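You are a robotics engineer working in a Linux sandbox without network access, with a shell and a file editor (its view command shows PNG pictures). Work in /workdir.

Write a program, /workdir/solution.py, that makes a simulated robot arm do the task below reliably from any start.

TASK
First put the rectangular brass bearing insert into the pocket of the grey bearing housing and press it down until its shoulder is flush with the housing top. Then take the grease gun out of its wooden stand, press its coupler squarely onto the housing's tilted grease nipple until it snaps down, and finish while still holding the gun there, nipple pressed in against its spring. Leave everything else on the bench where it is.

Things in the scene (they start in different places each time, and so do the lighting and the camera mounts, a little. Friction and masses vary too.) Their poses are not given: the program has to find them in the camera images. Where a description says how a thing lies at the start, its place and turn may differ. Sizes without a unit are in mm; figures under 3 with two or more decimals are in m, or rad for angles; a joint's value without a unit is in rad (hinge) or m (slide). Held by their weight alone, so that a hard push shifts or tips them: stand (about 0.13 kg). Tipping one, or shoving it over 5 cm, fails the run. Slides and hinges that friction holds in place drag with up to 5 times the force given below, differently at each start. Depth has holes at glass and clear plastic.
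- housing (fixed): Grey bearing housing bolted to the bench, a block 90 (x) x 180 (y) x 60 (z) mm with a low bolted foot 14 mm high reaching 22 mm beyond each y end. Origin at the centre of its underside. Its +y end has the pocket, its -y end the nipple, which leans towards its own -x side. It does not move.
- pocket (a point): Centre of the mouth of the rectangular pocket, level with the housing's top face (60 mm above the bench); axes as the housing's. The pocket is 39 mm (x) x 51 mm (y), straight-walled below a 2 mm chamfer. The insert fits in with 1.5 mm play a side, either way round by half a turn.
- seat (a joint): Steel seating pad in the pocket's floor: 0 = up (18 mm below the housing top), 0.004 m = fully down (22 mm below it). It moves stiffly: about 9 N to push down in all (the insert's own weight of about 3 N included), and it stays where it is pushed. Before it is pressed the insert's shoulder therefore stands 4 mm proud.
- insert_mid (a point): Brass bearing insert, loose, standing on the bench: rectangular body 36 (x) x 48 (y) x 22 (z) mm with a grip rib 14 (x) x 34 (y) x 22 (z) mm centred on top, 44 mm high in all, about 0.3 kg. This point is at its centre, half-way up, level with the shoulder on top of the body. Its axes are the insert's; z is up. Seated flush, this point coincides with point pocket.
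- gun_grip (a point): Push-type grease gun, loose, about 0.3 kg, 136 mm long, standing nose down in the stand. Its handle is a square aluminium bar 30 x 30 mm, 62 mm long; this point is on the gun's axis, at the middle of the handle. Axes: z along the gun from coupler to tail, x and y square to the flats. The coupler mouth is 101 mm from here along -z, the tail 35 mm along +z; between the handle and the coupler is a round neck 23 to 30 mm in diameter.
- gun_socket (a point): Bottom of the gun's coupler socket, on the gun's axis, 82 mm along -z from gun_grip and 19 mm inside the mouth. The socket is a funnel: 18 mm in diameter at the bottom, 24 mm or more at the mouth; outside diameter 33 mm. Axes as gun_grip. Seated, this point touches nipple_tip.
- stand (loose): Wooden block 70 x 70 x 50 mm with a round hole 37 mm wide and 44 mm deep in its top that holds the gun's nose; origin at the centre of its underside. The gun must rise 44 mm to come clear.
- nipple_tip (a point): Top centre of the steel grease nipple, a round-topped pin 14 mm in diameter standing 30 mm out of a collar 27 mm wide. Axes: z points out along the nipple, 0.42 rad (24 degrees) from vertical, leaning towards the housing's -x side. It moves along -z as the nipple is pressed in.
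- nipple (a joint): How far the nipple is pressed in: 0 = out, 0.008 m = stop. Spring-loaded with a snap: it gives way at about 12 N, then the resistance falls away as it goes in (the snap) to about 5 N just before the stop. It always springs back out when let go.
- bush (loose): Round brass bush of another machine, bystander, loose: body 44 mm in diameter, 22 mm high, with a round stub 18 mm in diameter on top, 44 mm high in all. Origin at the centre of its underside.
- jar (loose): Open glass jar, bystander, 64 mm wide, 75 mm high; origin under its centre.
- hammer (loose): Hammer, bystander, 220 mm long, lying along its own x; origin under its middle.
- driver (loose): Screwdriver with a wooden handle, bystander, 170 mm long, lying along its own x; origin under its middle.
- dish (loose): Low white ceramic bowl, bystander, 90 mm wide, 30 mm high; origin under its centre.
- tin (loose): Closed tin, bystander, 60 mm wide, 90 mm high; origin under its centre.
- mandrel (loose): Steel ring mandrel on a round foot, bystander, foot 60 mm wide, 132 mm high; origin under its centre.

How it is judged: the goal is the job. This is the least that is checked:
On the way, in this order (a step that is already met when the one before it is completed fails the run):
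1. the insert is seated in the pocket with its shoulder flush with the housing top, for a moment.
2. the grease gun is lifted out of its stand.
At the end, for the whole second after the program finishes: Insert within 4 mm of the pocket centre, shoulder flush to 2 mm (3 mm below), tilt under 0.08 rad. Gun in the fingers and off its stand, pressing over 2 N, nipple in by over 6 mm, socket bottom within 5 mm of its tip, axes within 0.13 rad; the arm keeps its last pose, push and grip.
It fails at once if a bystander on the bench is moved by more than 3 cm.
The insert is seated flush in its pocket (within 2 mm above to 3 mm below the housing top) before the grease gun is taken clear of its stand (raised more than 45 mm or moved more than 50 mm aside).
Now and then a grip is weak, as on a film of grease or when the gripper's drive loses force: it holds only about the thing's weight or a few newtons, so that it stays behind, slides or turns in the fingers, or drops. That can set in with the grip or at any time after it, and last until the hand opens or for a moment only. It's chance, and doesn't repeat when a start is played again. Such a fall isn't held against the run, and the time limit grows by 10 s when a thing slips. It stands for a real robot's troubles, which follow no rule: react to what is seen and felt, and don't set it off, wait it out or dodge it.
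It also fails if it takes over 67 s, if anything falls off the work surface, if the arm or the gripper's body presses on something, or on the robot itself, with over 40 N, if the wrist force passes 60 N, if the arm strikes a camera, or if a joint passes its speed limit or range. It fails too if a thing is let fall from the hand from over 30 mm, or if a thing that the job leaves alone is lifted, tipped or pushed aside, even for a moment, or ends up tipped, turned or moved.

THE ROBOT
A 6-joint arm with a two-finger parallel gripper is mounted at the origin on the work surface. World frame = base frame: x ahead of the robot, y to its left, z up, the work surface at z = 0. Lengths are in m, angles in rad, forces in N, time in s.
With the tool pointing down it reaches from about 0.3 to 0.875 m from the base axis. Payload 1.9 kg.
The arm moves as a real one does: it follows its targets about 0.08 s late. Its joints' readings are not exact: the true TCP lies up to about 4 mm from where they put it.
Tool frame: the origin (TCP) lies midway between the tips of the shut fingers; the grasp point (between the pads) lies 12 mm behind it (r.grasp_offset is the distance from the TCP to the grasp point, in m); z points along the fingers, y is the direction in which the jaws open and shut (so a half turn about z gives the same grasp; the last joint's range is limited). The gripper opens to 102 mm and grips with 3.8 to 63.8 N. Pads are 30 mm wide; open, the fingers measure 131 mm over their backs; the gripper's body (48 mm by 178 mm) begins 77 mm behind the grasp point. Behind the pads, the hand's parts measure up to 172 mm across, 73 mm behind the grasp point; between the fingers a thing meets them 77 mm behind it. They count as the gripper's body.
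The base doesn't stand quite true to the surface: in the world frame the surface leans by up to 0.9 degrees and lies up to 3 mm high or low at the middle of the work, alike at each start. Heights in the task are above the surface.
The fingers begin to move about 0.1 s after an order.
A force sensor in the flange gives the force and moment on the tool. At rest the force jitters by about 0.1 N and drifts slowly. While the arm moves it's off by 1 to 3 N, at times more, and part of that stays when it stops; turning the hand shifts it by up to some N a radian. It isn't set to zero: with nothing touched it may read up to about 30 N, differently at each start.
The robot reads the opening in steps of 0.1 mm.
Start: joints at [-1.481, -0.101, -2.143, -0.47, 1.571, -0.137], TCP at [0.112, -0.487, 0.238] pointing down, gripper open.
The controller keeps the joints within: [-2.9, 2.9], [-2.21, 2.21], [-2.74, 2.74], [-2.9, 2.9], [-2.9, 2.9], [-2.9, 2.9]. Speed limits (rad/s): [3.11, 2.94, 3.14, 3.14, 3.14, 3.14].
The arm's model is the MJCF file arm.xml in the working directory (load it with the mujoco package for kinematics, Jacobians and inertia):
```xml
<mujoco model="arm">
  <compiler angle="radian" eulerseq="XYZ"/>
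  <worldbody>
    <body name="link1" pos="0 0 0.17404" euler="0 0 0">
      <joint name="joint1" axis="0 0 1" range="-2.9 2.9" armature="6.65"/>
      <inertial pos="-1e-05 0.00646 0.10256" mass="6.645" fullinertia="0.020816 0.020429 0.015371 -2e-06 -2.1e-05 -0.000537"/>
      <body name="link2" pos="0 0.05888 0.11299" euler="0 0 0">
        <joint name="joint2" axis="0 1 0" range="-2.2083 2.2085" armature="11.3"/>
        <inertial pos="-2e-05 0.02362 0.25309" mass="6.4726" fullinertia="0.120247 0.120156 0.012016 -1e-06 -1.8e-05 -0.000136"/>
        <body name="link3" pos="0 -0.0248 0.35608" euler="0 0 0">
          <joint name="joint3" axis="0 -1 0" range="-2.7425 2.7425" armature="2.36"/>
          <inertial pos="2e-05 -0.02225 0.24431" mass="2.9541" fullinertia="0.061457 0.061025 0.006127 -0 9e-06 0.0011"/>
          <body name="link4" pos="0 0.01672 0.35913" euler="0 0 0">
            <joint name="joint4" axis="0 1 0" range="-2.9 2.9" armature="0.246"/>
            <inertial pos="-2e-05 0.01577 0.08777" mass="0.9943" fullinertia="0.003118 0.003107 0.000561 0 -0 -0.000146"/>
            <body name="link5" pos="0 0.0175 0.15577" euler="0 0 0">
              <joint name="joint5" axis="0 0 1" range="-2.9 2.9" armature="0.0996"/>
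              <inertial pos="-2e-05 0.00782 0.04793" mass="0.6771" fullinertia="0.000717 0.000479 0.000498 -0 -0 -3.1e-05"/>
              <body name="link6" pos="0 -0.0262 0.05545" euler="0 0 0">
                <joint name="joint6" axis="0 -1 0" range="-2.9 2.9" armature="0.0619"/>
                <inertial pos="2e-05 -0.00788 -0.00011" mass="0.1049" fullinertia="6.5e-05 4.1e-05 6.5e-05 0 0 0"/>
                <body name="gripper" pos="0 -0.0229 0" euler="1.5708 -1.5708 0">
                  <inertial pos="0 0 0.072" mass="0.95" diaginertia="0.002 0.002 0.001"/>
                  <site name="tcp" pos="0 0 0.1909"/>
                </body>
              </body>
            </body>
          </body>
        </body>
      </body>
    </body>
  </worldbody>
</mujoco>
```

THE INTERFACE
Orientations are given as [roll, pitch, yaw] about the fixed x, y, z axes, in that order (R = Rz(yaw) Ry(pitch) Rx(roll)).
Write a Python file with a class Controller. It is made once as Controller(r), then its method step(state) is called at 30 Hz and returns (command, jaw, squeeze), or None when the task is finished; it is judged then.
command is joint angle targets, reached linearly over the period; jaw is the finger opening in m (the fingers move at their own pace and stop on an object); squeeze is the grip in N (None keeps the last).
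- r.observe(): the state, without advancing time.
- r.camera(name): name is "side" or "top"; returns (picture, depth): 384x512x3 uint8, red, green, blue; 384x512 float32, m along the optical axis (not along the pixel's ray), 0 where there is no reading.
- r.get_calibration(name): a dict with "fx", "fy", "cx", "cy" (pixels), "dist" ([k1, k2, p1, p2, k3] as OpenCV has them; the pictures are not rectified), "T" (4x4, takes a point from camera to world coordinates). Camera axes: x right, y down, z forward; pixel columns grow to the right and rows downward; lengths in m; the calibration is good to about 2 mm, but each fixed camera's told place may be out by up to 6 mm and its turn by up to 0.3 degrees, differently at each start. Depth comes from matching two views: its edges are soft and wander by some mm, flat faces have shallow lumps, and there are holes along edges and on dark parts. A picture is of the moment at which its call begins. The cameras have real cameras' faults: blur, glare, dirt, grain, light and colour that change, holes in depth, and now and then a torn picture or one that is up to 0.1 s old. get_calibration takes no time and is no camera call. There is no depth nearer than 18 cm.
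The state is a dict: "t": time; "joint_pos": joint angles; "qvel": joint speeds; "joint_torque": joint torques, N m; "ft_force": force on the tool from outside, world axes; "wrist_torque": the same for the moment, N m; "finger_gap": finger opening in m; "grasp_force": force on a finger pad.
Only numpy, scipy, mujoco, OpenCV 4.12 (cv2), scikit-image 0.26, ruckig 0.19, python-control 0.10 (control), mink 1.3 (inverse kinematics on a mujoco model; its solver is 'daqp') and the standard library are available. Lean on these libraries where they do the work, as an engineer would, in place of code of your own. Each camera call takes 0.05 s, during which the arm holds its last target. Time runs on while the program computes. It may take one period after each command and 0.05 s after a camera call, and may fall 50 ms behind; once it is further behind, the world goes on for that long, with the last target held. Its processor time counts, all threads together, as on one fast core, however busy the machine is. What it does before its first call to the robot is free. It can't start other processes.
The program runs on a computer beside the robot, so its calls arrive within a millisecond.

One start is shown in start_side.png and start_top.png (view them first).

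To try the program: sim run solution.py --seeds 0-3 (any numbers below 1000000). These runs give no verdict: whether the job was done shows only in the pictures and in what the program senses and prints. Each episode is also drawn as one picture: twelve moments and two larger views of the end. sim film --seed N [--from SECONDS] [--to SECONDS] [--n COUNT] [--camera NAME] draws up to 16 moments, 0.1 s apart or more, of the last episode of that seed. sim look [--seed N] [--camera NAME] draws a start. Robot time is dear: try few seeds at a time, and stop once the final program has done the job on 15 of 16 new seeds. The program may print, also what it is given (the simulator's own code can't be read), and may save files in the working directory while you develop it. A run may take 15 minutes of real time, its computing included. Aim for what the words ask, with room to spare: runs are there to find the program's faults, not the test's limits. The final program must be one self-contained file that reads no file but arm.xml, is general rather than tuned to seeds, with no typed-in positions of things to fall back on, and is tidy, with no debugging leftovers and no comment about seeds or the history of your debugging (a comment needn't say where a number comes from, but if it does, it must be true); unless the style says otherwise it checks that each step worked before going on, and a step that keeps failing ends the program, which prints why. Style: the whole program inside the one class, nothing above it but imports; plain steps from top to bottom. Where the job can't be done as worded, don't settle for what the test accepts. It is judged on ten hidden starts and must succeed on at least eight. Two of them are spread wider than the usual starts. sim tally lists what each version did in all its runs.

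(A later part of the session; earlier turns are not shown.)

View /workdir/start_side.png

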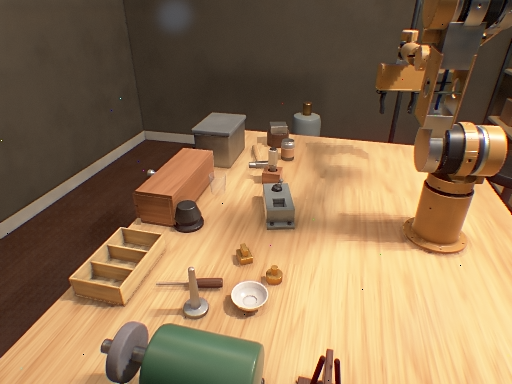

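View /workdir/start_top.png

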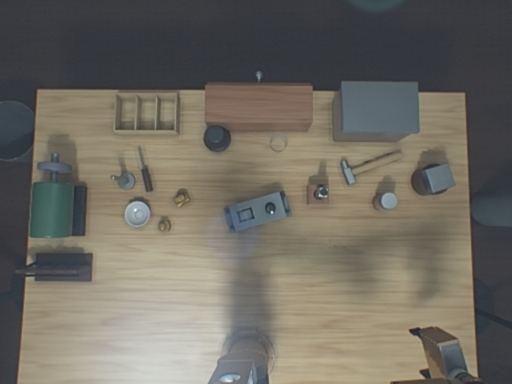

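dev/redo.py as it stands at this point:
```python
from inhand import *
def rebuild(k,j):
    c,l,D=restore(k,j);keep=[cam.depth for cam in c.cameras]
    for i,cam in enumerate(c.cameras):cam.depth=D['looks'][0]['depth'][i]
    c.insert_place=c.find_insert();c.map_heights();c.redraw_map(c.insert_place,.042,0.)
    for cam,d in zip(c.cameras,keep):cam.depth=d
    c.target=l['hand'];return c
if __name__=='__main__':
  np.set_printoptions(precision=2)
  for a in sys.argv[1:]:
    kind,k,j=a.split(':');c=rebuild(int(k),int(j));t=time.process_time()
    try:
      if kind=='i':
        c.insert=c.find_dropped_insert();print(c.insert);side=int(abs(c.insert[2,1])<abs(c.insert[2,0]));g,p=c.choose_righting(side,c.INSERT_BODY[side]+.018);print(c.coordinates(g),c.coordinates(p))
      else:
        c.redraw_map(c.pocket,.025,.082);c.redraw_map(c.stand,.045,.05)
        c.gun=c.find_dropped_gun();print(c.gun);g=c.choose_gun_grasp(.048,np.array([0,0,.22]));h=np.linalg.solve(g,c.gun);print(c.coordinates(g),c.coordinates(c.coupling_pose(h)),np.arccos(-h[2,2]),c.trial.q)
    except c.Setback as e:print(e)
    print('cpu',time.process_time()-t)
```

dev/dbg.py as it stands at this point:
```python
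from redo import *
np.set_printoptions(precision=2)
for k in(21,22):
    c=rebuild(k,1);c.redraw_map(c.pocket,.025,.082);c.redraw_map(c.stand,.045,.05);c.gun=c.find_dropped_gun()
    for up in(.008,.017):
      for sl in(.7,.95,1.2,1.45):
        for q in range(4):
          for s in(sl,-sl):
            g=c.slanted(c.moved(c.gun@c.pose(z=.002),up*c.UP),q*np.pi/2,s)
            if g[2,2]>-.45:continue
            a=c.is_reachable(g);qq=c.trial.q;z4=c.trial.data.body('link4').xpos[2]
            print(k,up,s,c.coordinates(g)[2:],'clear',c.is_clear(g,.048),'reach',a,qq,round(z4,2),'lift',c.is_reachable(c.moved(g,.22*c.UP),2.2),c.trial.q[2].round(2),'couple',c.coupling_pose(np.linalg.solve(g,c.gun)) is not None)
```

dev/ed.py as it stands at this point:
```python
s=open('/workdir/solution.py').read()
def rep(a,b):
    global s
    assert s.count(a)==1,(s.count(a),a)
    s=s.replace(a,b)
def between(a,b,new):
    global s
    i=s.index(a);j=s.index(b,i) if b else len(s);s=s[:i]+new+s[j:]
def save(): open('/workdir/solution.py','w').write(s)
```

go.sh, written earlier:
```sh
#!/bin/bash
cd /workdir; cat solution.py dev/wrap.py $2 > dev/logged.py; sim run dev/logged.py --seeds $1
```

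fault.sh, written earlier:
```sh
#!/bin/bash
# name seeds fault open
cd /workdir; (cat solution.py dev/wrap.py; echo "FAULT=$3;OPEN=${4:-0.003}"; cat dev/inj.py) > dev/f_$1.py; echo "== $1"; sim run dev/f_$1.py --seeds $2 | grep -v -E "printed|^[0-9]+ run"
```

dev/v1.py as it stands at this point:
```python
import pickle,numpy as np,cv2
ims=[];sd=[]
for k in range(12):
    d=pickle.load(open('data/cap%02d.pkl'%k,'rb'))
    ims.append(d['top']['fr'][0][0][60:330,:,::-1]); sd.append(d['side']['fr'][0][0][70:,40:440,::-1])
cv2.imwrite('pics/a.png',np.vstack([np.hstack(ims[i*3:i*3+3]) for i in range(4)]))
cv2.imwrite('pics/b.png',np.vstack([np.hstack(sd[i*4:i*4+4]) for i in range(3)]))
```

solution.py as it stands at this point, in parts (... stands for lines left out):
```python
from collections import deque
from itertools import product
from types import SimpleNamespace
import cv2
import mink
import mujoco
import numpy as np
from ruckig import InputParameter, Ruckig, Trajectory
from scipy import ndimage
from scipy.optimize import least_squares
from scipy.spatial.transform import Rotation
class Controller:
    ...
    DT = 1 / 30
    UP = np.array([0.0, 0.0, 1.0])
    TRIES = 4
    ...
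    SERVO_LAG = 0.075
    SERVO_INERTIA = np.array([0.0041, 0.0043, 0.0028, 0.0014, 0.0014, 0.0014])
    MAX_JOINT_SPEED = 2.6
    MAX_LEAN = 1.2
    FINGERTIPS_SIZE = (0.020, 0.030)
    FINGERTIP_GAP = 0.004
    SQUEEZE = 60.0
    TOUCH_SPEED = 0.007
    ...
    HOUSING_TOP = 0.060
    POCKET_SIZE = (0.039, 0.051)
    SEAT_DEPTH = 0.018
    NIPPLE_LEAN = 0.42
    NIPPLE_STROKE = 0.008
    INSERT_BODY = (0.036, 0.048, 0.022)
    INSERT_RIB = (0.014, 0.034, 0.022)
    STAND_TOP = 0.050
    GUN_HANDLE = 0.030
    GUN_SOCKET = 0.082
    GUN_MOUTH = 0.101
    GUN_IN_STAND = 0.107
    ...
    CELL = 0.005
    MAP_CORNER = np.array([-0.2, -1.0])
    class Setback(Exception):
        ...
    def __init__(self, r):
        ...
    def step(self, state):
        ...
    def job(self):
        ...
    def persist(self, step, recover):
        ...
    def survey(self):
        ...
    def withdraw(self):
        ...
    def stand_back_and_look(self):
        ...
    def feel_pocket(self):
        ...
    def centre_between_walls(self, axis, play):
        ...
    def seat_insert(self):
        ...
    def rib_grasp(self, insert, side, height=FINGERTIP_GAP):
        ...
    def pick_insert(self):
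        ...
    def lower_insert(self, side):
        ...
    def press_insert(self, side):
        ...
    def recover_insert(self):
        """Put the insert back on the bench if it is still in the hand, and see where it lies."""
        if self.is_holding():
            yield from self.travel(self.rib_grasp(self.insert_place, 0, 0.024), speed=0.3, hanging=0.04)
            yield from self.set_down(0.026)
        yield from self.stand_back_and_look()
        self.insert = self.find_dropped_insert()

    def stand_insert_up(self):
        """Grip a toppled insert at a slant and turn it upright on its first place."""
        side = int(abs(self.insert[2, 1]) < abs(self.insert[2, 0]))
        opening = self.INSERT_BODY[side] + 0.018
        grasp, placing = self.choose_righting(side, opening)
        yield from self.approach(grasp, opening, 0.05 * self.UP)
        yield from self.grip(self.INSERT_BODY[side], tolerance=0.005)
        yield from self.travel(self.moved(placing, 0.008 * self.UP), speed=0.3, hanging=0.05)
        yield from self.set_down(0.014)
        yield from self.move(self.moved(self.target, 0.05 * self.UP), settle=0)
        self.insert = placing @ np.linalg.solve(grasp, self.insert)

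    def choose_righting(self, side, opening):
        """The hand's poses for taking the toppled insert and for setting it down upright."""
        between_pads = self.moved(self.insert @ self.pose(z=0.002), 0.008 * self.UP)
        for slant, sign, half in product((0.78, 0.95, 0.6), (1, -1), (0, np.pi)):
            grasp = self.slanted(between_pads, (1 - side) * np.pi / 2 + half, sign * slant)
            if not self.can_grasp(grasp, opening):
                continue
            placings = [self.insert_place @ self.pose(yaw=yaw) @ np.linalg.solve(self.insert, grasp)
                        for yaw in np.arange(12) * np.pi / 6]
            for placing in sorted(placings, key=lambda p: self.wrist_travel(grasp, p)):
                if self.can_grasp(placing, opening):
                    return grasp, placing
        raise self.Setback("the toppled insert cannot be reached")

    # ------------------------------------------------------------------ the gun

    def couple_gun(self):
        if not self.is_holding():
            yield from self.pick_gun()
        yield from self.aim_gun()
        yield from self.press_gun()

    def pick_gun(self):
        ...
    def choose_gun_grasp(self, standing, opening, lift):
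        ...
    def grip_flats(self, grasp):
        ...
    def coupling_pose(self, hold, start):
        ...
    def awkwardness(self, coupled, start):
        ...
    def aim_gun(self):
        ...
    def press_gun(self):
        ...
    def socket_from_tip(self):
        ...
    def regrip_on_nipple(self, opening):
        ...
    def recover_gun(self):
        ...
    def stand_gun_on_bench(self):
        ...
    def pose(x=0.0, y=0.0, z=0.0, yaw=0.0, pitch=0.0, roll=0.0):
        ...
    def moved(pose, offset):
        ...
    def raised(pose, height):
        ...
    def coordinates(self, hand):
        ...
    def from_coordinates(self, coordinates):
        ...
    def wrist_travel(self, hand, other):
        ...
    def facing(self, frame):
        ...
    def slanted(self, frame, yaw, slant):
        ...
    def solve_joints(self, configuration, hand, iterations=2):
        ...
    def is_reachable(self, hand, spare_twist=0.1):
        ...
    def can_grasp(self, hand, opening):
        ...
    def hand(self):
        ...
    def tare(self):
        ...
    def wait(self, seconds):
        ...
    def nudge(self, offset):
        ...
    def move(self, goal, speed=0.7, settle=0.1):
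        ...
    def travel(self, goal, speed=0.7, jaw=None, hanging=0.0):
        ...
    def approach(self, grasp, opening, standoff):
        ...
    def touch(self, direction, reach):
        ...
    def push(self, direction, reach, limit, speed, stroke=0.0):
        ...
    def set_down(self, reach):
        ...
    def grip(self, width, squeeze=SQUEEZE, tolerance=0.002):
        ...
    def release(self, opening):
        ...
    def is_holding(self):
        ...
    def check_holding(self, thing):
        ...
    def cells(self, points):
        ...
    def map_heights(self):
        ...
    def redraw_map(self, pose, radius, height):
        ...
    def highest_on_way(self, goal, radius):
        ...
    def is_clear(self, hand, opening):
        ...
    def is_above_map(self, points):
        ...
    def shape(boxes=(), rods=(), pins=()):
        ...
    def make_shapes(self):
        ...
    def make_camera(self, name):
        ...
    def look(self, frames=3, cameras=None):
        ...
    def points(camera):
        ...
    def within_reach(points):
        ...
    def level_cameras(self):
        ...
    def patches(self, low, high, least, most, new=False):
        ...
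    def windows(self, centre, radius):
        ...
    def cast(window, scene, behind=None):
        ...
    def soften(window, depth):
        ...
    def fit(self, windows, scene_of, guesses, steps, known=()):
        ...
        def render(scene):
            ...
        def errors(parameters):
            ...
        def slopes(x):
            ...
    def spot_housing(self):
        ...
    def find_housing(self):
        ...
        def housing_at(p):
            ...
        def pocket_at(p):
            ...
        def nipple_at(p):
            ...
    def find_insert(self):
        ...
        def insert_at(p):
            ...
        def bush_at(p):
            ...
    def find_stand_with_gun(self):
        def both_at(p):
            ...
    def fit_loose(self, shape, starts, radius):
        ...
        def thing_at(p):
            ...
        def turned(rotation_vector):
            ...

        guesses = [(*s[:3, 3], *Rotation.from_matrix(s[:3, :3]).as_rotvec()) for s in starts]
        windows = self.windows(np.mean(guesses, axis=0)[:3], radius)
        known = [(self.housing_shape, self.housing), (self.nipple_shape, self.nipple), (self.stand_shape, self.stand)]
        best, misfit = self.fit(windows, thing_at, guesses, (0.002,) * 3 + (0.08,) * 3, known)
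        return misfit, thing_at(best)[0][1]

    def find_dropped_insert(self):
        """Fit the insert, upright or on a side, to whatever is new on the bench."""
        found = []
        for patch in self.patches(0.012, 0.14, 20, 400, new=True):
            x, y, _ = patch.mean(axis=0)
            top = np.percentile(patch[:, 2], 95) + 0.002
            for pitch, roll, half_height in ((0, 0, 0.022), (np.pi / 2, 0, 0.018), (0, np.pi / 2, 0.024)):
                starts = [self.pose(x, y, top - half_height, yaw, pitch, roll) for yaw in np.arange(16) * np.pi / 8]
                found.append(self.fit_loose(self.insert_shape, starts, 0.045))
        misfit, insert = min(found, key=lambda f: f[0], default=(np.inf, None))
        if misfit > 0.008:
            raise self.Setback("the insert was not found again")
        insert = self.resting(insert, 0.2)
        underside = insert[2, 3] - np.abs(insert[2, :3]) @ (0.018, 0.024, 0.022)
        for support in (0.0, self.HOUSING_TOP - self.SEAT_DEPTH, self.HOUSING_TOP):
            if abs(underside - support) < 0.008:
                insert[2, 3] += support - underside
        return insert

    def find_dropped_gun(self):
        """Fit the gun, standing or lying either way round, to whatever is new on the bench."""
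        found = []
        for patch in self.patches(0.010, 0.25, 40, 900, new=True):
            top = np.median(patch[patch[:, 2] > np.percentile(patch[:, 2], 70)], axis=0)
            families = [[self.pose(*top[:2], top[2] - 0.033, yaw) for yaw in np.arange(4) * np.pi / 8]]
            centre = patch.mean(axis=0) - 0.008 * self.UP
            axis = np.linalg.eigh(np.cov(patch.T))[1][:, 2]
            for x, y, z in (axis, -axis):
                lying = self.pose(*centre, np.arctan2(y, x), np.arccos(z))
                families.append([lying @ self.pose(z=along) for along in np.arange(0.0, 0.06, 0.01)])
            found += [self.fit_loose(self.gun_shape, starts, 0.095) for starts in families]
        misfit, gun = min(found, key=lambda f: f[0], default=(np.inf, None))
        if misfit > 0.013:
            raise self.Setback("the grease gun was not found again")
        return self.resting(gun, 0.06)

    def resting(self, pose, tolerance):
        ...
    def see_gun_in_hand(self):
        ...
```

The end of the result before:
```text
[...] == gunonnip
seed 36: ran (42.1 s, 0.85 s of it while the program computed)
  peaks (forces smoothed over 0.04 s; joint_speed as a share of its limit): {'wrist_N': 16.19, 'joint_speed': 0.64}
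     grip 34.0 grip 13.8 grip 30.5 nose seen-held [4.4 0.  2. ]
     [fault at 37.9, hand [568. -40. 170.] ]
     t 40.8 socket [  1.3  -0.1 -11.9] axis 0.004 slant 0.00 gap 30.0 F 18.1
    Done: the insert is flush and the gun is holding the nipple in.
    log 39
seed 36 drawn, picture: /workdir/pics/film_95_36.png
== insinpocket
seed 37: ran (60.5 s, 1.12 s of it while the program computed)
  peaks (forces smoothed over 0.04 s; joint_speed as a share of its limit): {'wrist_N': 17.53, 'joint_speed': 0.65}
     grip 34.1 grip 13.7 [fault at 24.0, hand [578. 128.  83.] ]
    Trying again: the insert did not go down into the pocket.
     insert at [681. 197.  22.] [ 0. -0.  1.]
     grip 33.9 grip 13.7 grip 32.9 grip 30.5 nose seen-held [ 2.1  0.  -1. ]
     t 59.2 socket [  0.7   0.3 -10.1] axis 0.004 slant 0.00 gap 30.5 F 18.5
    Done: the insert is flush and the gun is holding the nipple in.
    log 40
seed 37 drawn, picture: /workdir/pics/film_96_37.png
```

```bash
cd /workdir; sim film --seed 35 --from 20.8 --to 30 --n 12 --camera side; cat > dev/dbg.py <<'E'
from redo import *
np.set_printoptions(precision=2)
fig,ax=plt.subplots(3,3,figsize=(12,12))
for j in(1,2,3):
    c=rebuild(38,j);fl=c.fit_loose
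    def f2(*a):
        r=fl(*a);print(round(r[0]*1e3,1),r[1][:3,3]*1e3,r[1][2,:3],r[1][:3,2]);return r
    c.fit_loose=f2;T=c.find_dropped_insert();print()
    for i,w in enumerate(c.windows(T[:3,3],.05)):
        ax[j-1,i].imshow((c.soften(w,c.cast(w,[])).reshape(w.depth.shape)-w.depth)*1e3,vmin=0,vmax=(55,110)[i],cmap='turbo')
plt.savefig('pics/a.png')
E
python dev/dbg.py
```

View /workdir/pics/a.png

View /workdir/pics/film_94_35.png

```text
picture: /workdir/pics/part_1_35.png
5.7 [526.81 145.64  20.58] [-0.01  0.02  1.  ] [ 0.   -0.02  1.  ]
8.0 [527.11 141.31  19.84] [-1.    0.05  0.02] [ 0.31 -0.95  0.02]
6.1 [524.07 137.91  17.44] [-0.44  0.76  0.47] [ 0.06 -0.88  0.47]

6.3 [525.56 144.01  21.67] [-0.01  0.04  1.  ] [-0.02  0.03  1.  ]
7.4 [525.46 141.07  17.74] [-0.78 -0.03  0.62] [ 0.19 -0.76  0.62]
7.7 [526.43 139.58  15.08] [-0.09  0.99  0.09] [ 0.42 -0.9   0.09]

6.7 [527.28 141.17  20.88] [-0.   -0.05  1.  ] [ 0.01 -0.05  1.  ]
6.6 [525.8  139.    18.32] [-0.59  0.38  0.71] [ 0.1  -0.7   0.71]
6.9 [525.9  137.67  15.2 ] [-0.49  0.85  0.21] [ 0.35 -0.91  0.21]
```

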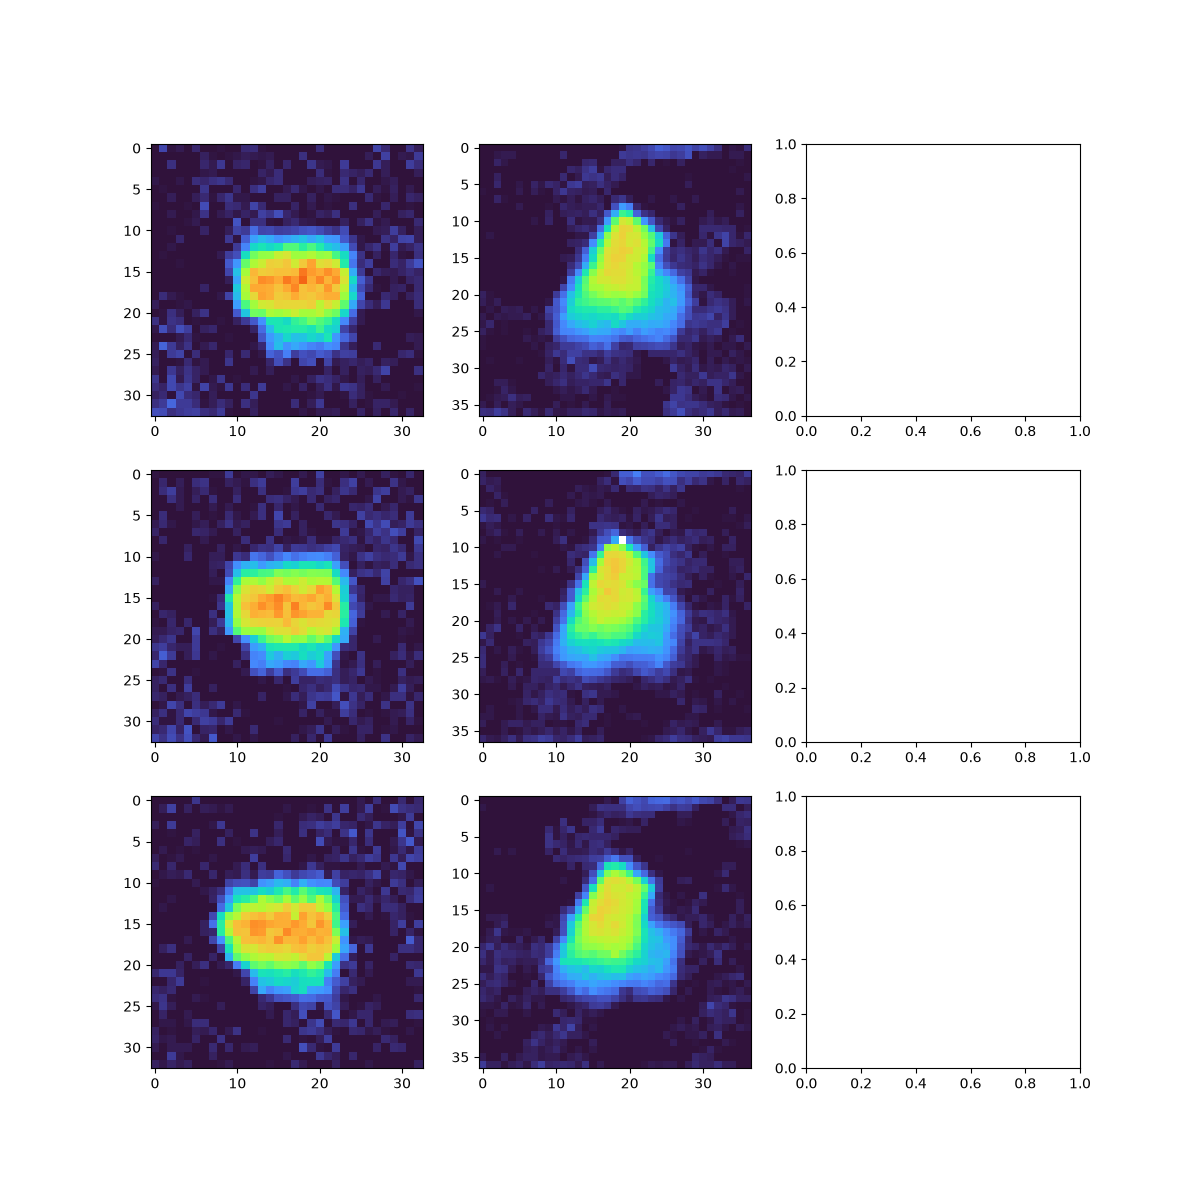

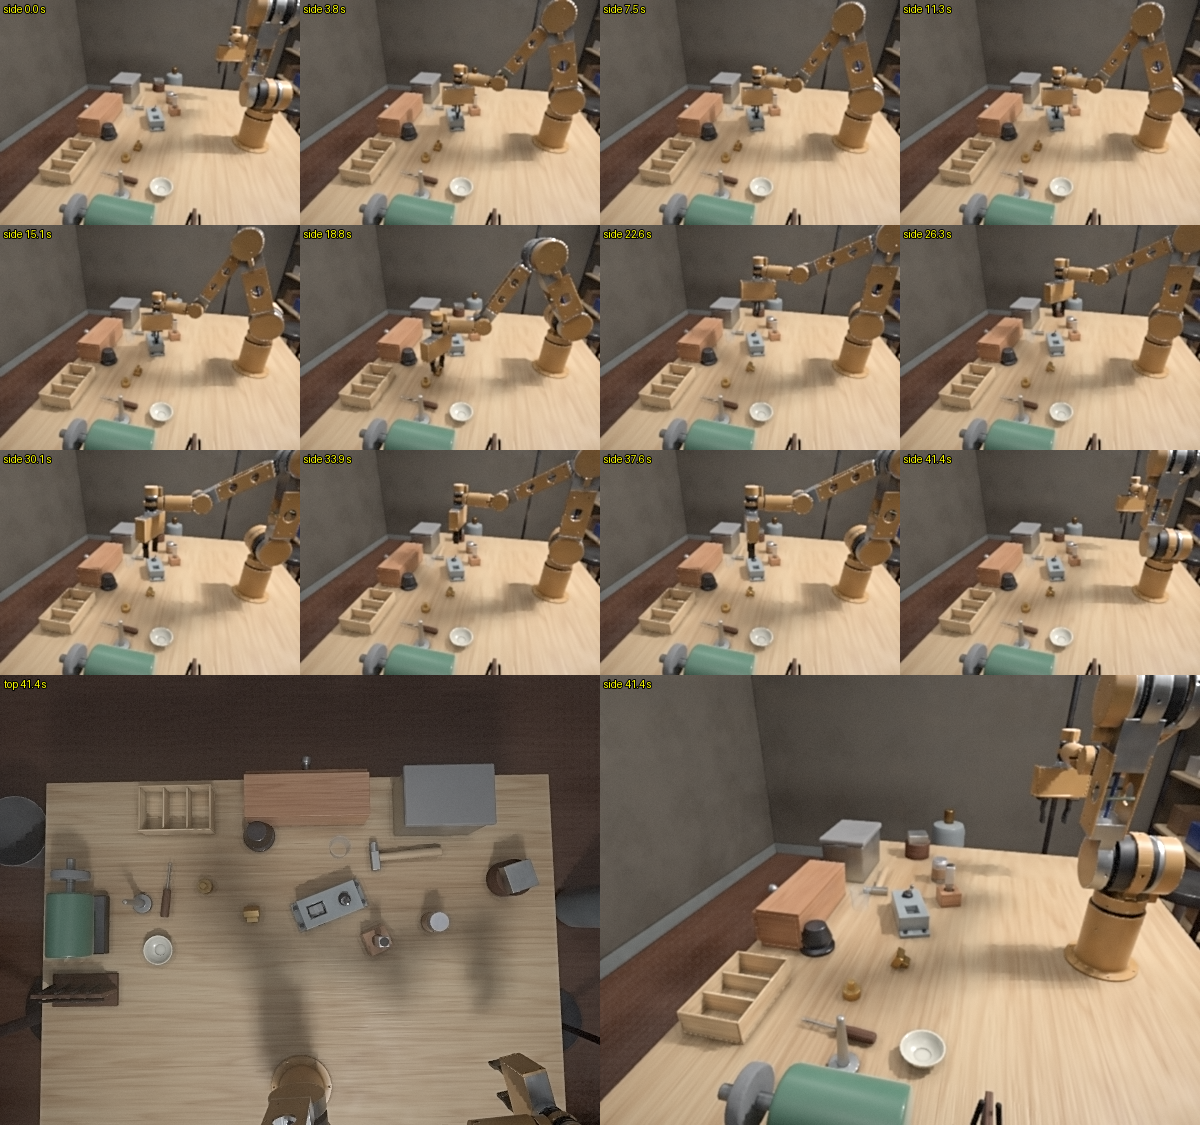

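```bash
cd /workdir; python - <<'E'
import sys;sys.path.insert(0,'dev')
from ed import *
between("    def find_dropped_insert","    def find_dropped_gun",'''    def find_dropped_insert(self):
        """Fit the insert, upright, on a side or propped on its rib, to whatever is new on the bench."""
        corners = np.array([*product((-0.018, 0.018), (-0.024, 0.024), (-0.022, 0.0)),
                            *product((-0.007, 0.007), (-0.017, 0.017), (0.022,))])
        found = []
        for patch in self.patches(0.012, 0.14, 20, 400, new=True):
            x, y, _ = patch.mean(axis=0)
            top = np.percentile(patch[:, 2], 95) + 0.002
            for pitch, roll in ((0, 0), (np.pi / 2, 0), (0, np.pi / 2), (2.03, 0), (0, 1.88)):
                z = top - (corners @ self.pose(pitch=pitch, roll=roll)[2, :3]).max()
                starts = [self.pose(x, y, z, yaw, pitch, roll) for yaw in np.arange(16) * np.pi / 8]
                found.append(self.fit_loose(self.insert_shape, starts, 0.045))
        misfit, insert = min(found, key=lambda f: f[0], default=(np.inf, None))
        if misfit > 0.008:
            raise self.Setback("the insert was not found again")
        insert = self.resting(insert, 0.2)
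        underside = insert[2, 3] + (corners @ insert[2, :3]).min()
        for support in (0.0, self.HOUSING_TOP - self.SEAT_DEPTH, self.HOUSING_TOP):
            if abs(underside - support) < 0.008:
                insert[2, 3] += support - underside
        return insert

''')
between("    def stand_insert_up","    # ------------------------------------------------------------------ the gun",'''    def stand_insert_up(self):
        """Grip a toppled insert at a slant and set it down on its first place, near enough upright."""
        side = int(abs(self.insert[2, 1]) < abs(self.insert[2, 0]))
        opening = self.INSERT_BODY[side] + 0.018
        grasp, placing = self.choose_righting(side, opening)
        yield from self.approach(grasp, opening, 0.05 * self.UP)
        yield from self.grip(self.INSERT_BODY[side], tolerance=0.005)
        yield from self.travel(self.moved(placing, 0.014 * self.UP), speed=0.4, hanging=0.05)
        yield from self.set_down(0.022)
        yield from self.stand_back_and_look()
        self.insert = self.find_dropped_insert()
        if self.insert[2, 2] < 0.7:
            raise self.Setback("the insert is still not upright")

    def choose_righting(self, side, opening):
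        """The hand's poses for taking the toppled insert and for setting it down."""
        between_pads = self.moved(self.insert @ self.pose(z=0.004), 0.009 * self.UP)
        over_place = self.moved(self.insert_place, 0.004 * self.UP)
        for slant, sign, half in product((0.78, 1.0, 1.25), (1, -1), (0, np.pi)):
            grasp = self.slanted(between_pads, (1 - side) * np.pi / 2 + half, sign * slant)
            if not self.can_grasp(grasp, opening):
                continue
            placings = [self.slanted(over_place, yaw, sign * 0.78) for yaw in np.arange(12) * np.pi / 6]
            for placing in sorted(placings, key=lambda p: self.wrist_travel(grasp, p)):
                if self.can_grasp(placing, opening):
                    return grasp, placing
        raise self.Setback("the toppled insert cannot be reached")

''')
save()
E
OMP_NUM_THREADS=1 python dev/redo.py i:38:1 i:38:2 i:38:3 i:19:1 i:34:1 | grep -v "^ \[ 0.    0.    0.    1"; dev/fault.sh insslide 35-35 "('lower_insert',0.8,'open',0.08)" 0.002; dev/go.sh 31-31 dev/topple.py
```

```text
[[ 0.45 -0.02 -0.89  0.52]
 [-0.01 -1.    0.02  0.14]
 [-0.89 -0.   -0.45  0.02]
the toppled insert cannot be reached
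cpu 0.6110180600000001
[[ 0.46  0.04 -0.89  0.52]
 [ 0.02 -1.   -0.04  0.14]
 [-0.89 -0.   -0.46  0.02]
the toppled insert cannot be reached
cpu 0.574673416
[[ 0.47  0.04 -0.88  0.52]
 [ 0.02 -1.   -0.03  0.14]
 [-0.88 -0.   -0.47  0.02]
the toppled insert cannot be reached
cpu 0.6224583410000002
[[ 0.33 -0.3  -0.9   0.62]
 [-0.94 -0.1  -0.31  0.14]
 [ 0.    0.95 -0.31  0.02]
[ 0.64  0.23  0.02  0.07 -0.64  0.11] [ 0.66  0.21  0.02 -0.65  0.43  0.98]
cpu 0.6246329490000004
[[-0.5   0.    0.87  0.46]
 [ 0.87 -0.    0.5   0.14]
 [-0.    1.    0.    0.02]
[ 0.48  0.3   0.02 -0.18  0.77  0.22] [ 0.49  0.31  0.02  0.57 -0.53  0.82]
cpu 0.5880831769999997
== insslide
seed 35: ran (28.29 s, 1.93 s of it while the program computed)
  peaks (forces smoothed over 0.04 s; joint_speed as a share of its limit): {'wrist_N': 19.79, 'joint_speed': 0.64}
     grip 33.9 grip 13.7 [fault at 20.9, hand [579. 188. 110.] ]
    Trying again: the load slipped out of the fingers.
     insert at [511. 123.  16.] [-0.91 -0.   -0.42]
    Trying again: the toppled insert cannot be reached.
     insert at [511. 122.  16.] [-0.89  0.   -0.45]
    Trying again: the toppled insert cannot be reached.
     insert at [511. 122.  16.] [-0.91  0.   -0.41]
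    Stopped: the toppled insert cannot be reached.
    log 41
seed 35 drawn, picture: /workdir/pics/film_97_35.png
seed 31: ran (68.77 s, 1.48 s of it while the program computed)
  peaks (forces smoothed over 0.04 s; joint_speed as a share of its limit): {'wrist_N': 20.63, 'joint_speed': 0.81}
  printed:
     grip 34.0 grip 13.8Trying again: the insert slipped out of the fingers.
     insert at [456. 137.  24.] [ 0.  1. -0.]
     grip 35.5 insert at [464. 149.  22.] [-0. -0.  1.]
     grip 34.4 grip 13.8 grip 37.7 grip 31.6 nose seen-held [-0.1  0.  -3.1]
     t 67.5 socket [ 0.6  0.1 -8.8] axis 0.003 slant 0.00 gap 31.6 F 18.4
    Done: the insert is flush and the gun is holding the nipple in.
    log 42
seed 31 drawn, picture: /workdir/pics/film_98_31.png
1 run
```

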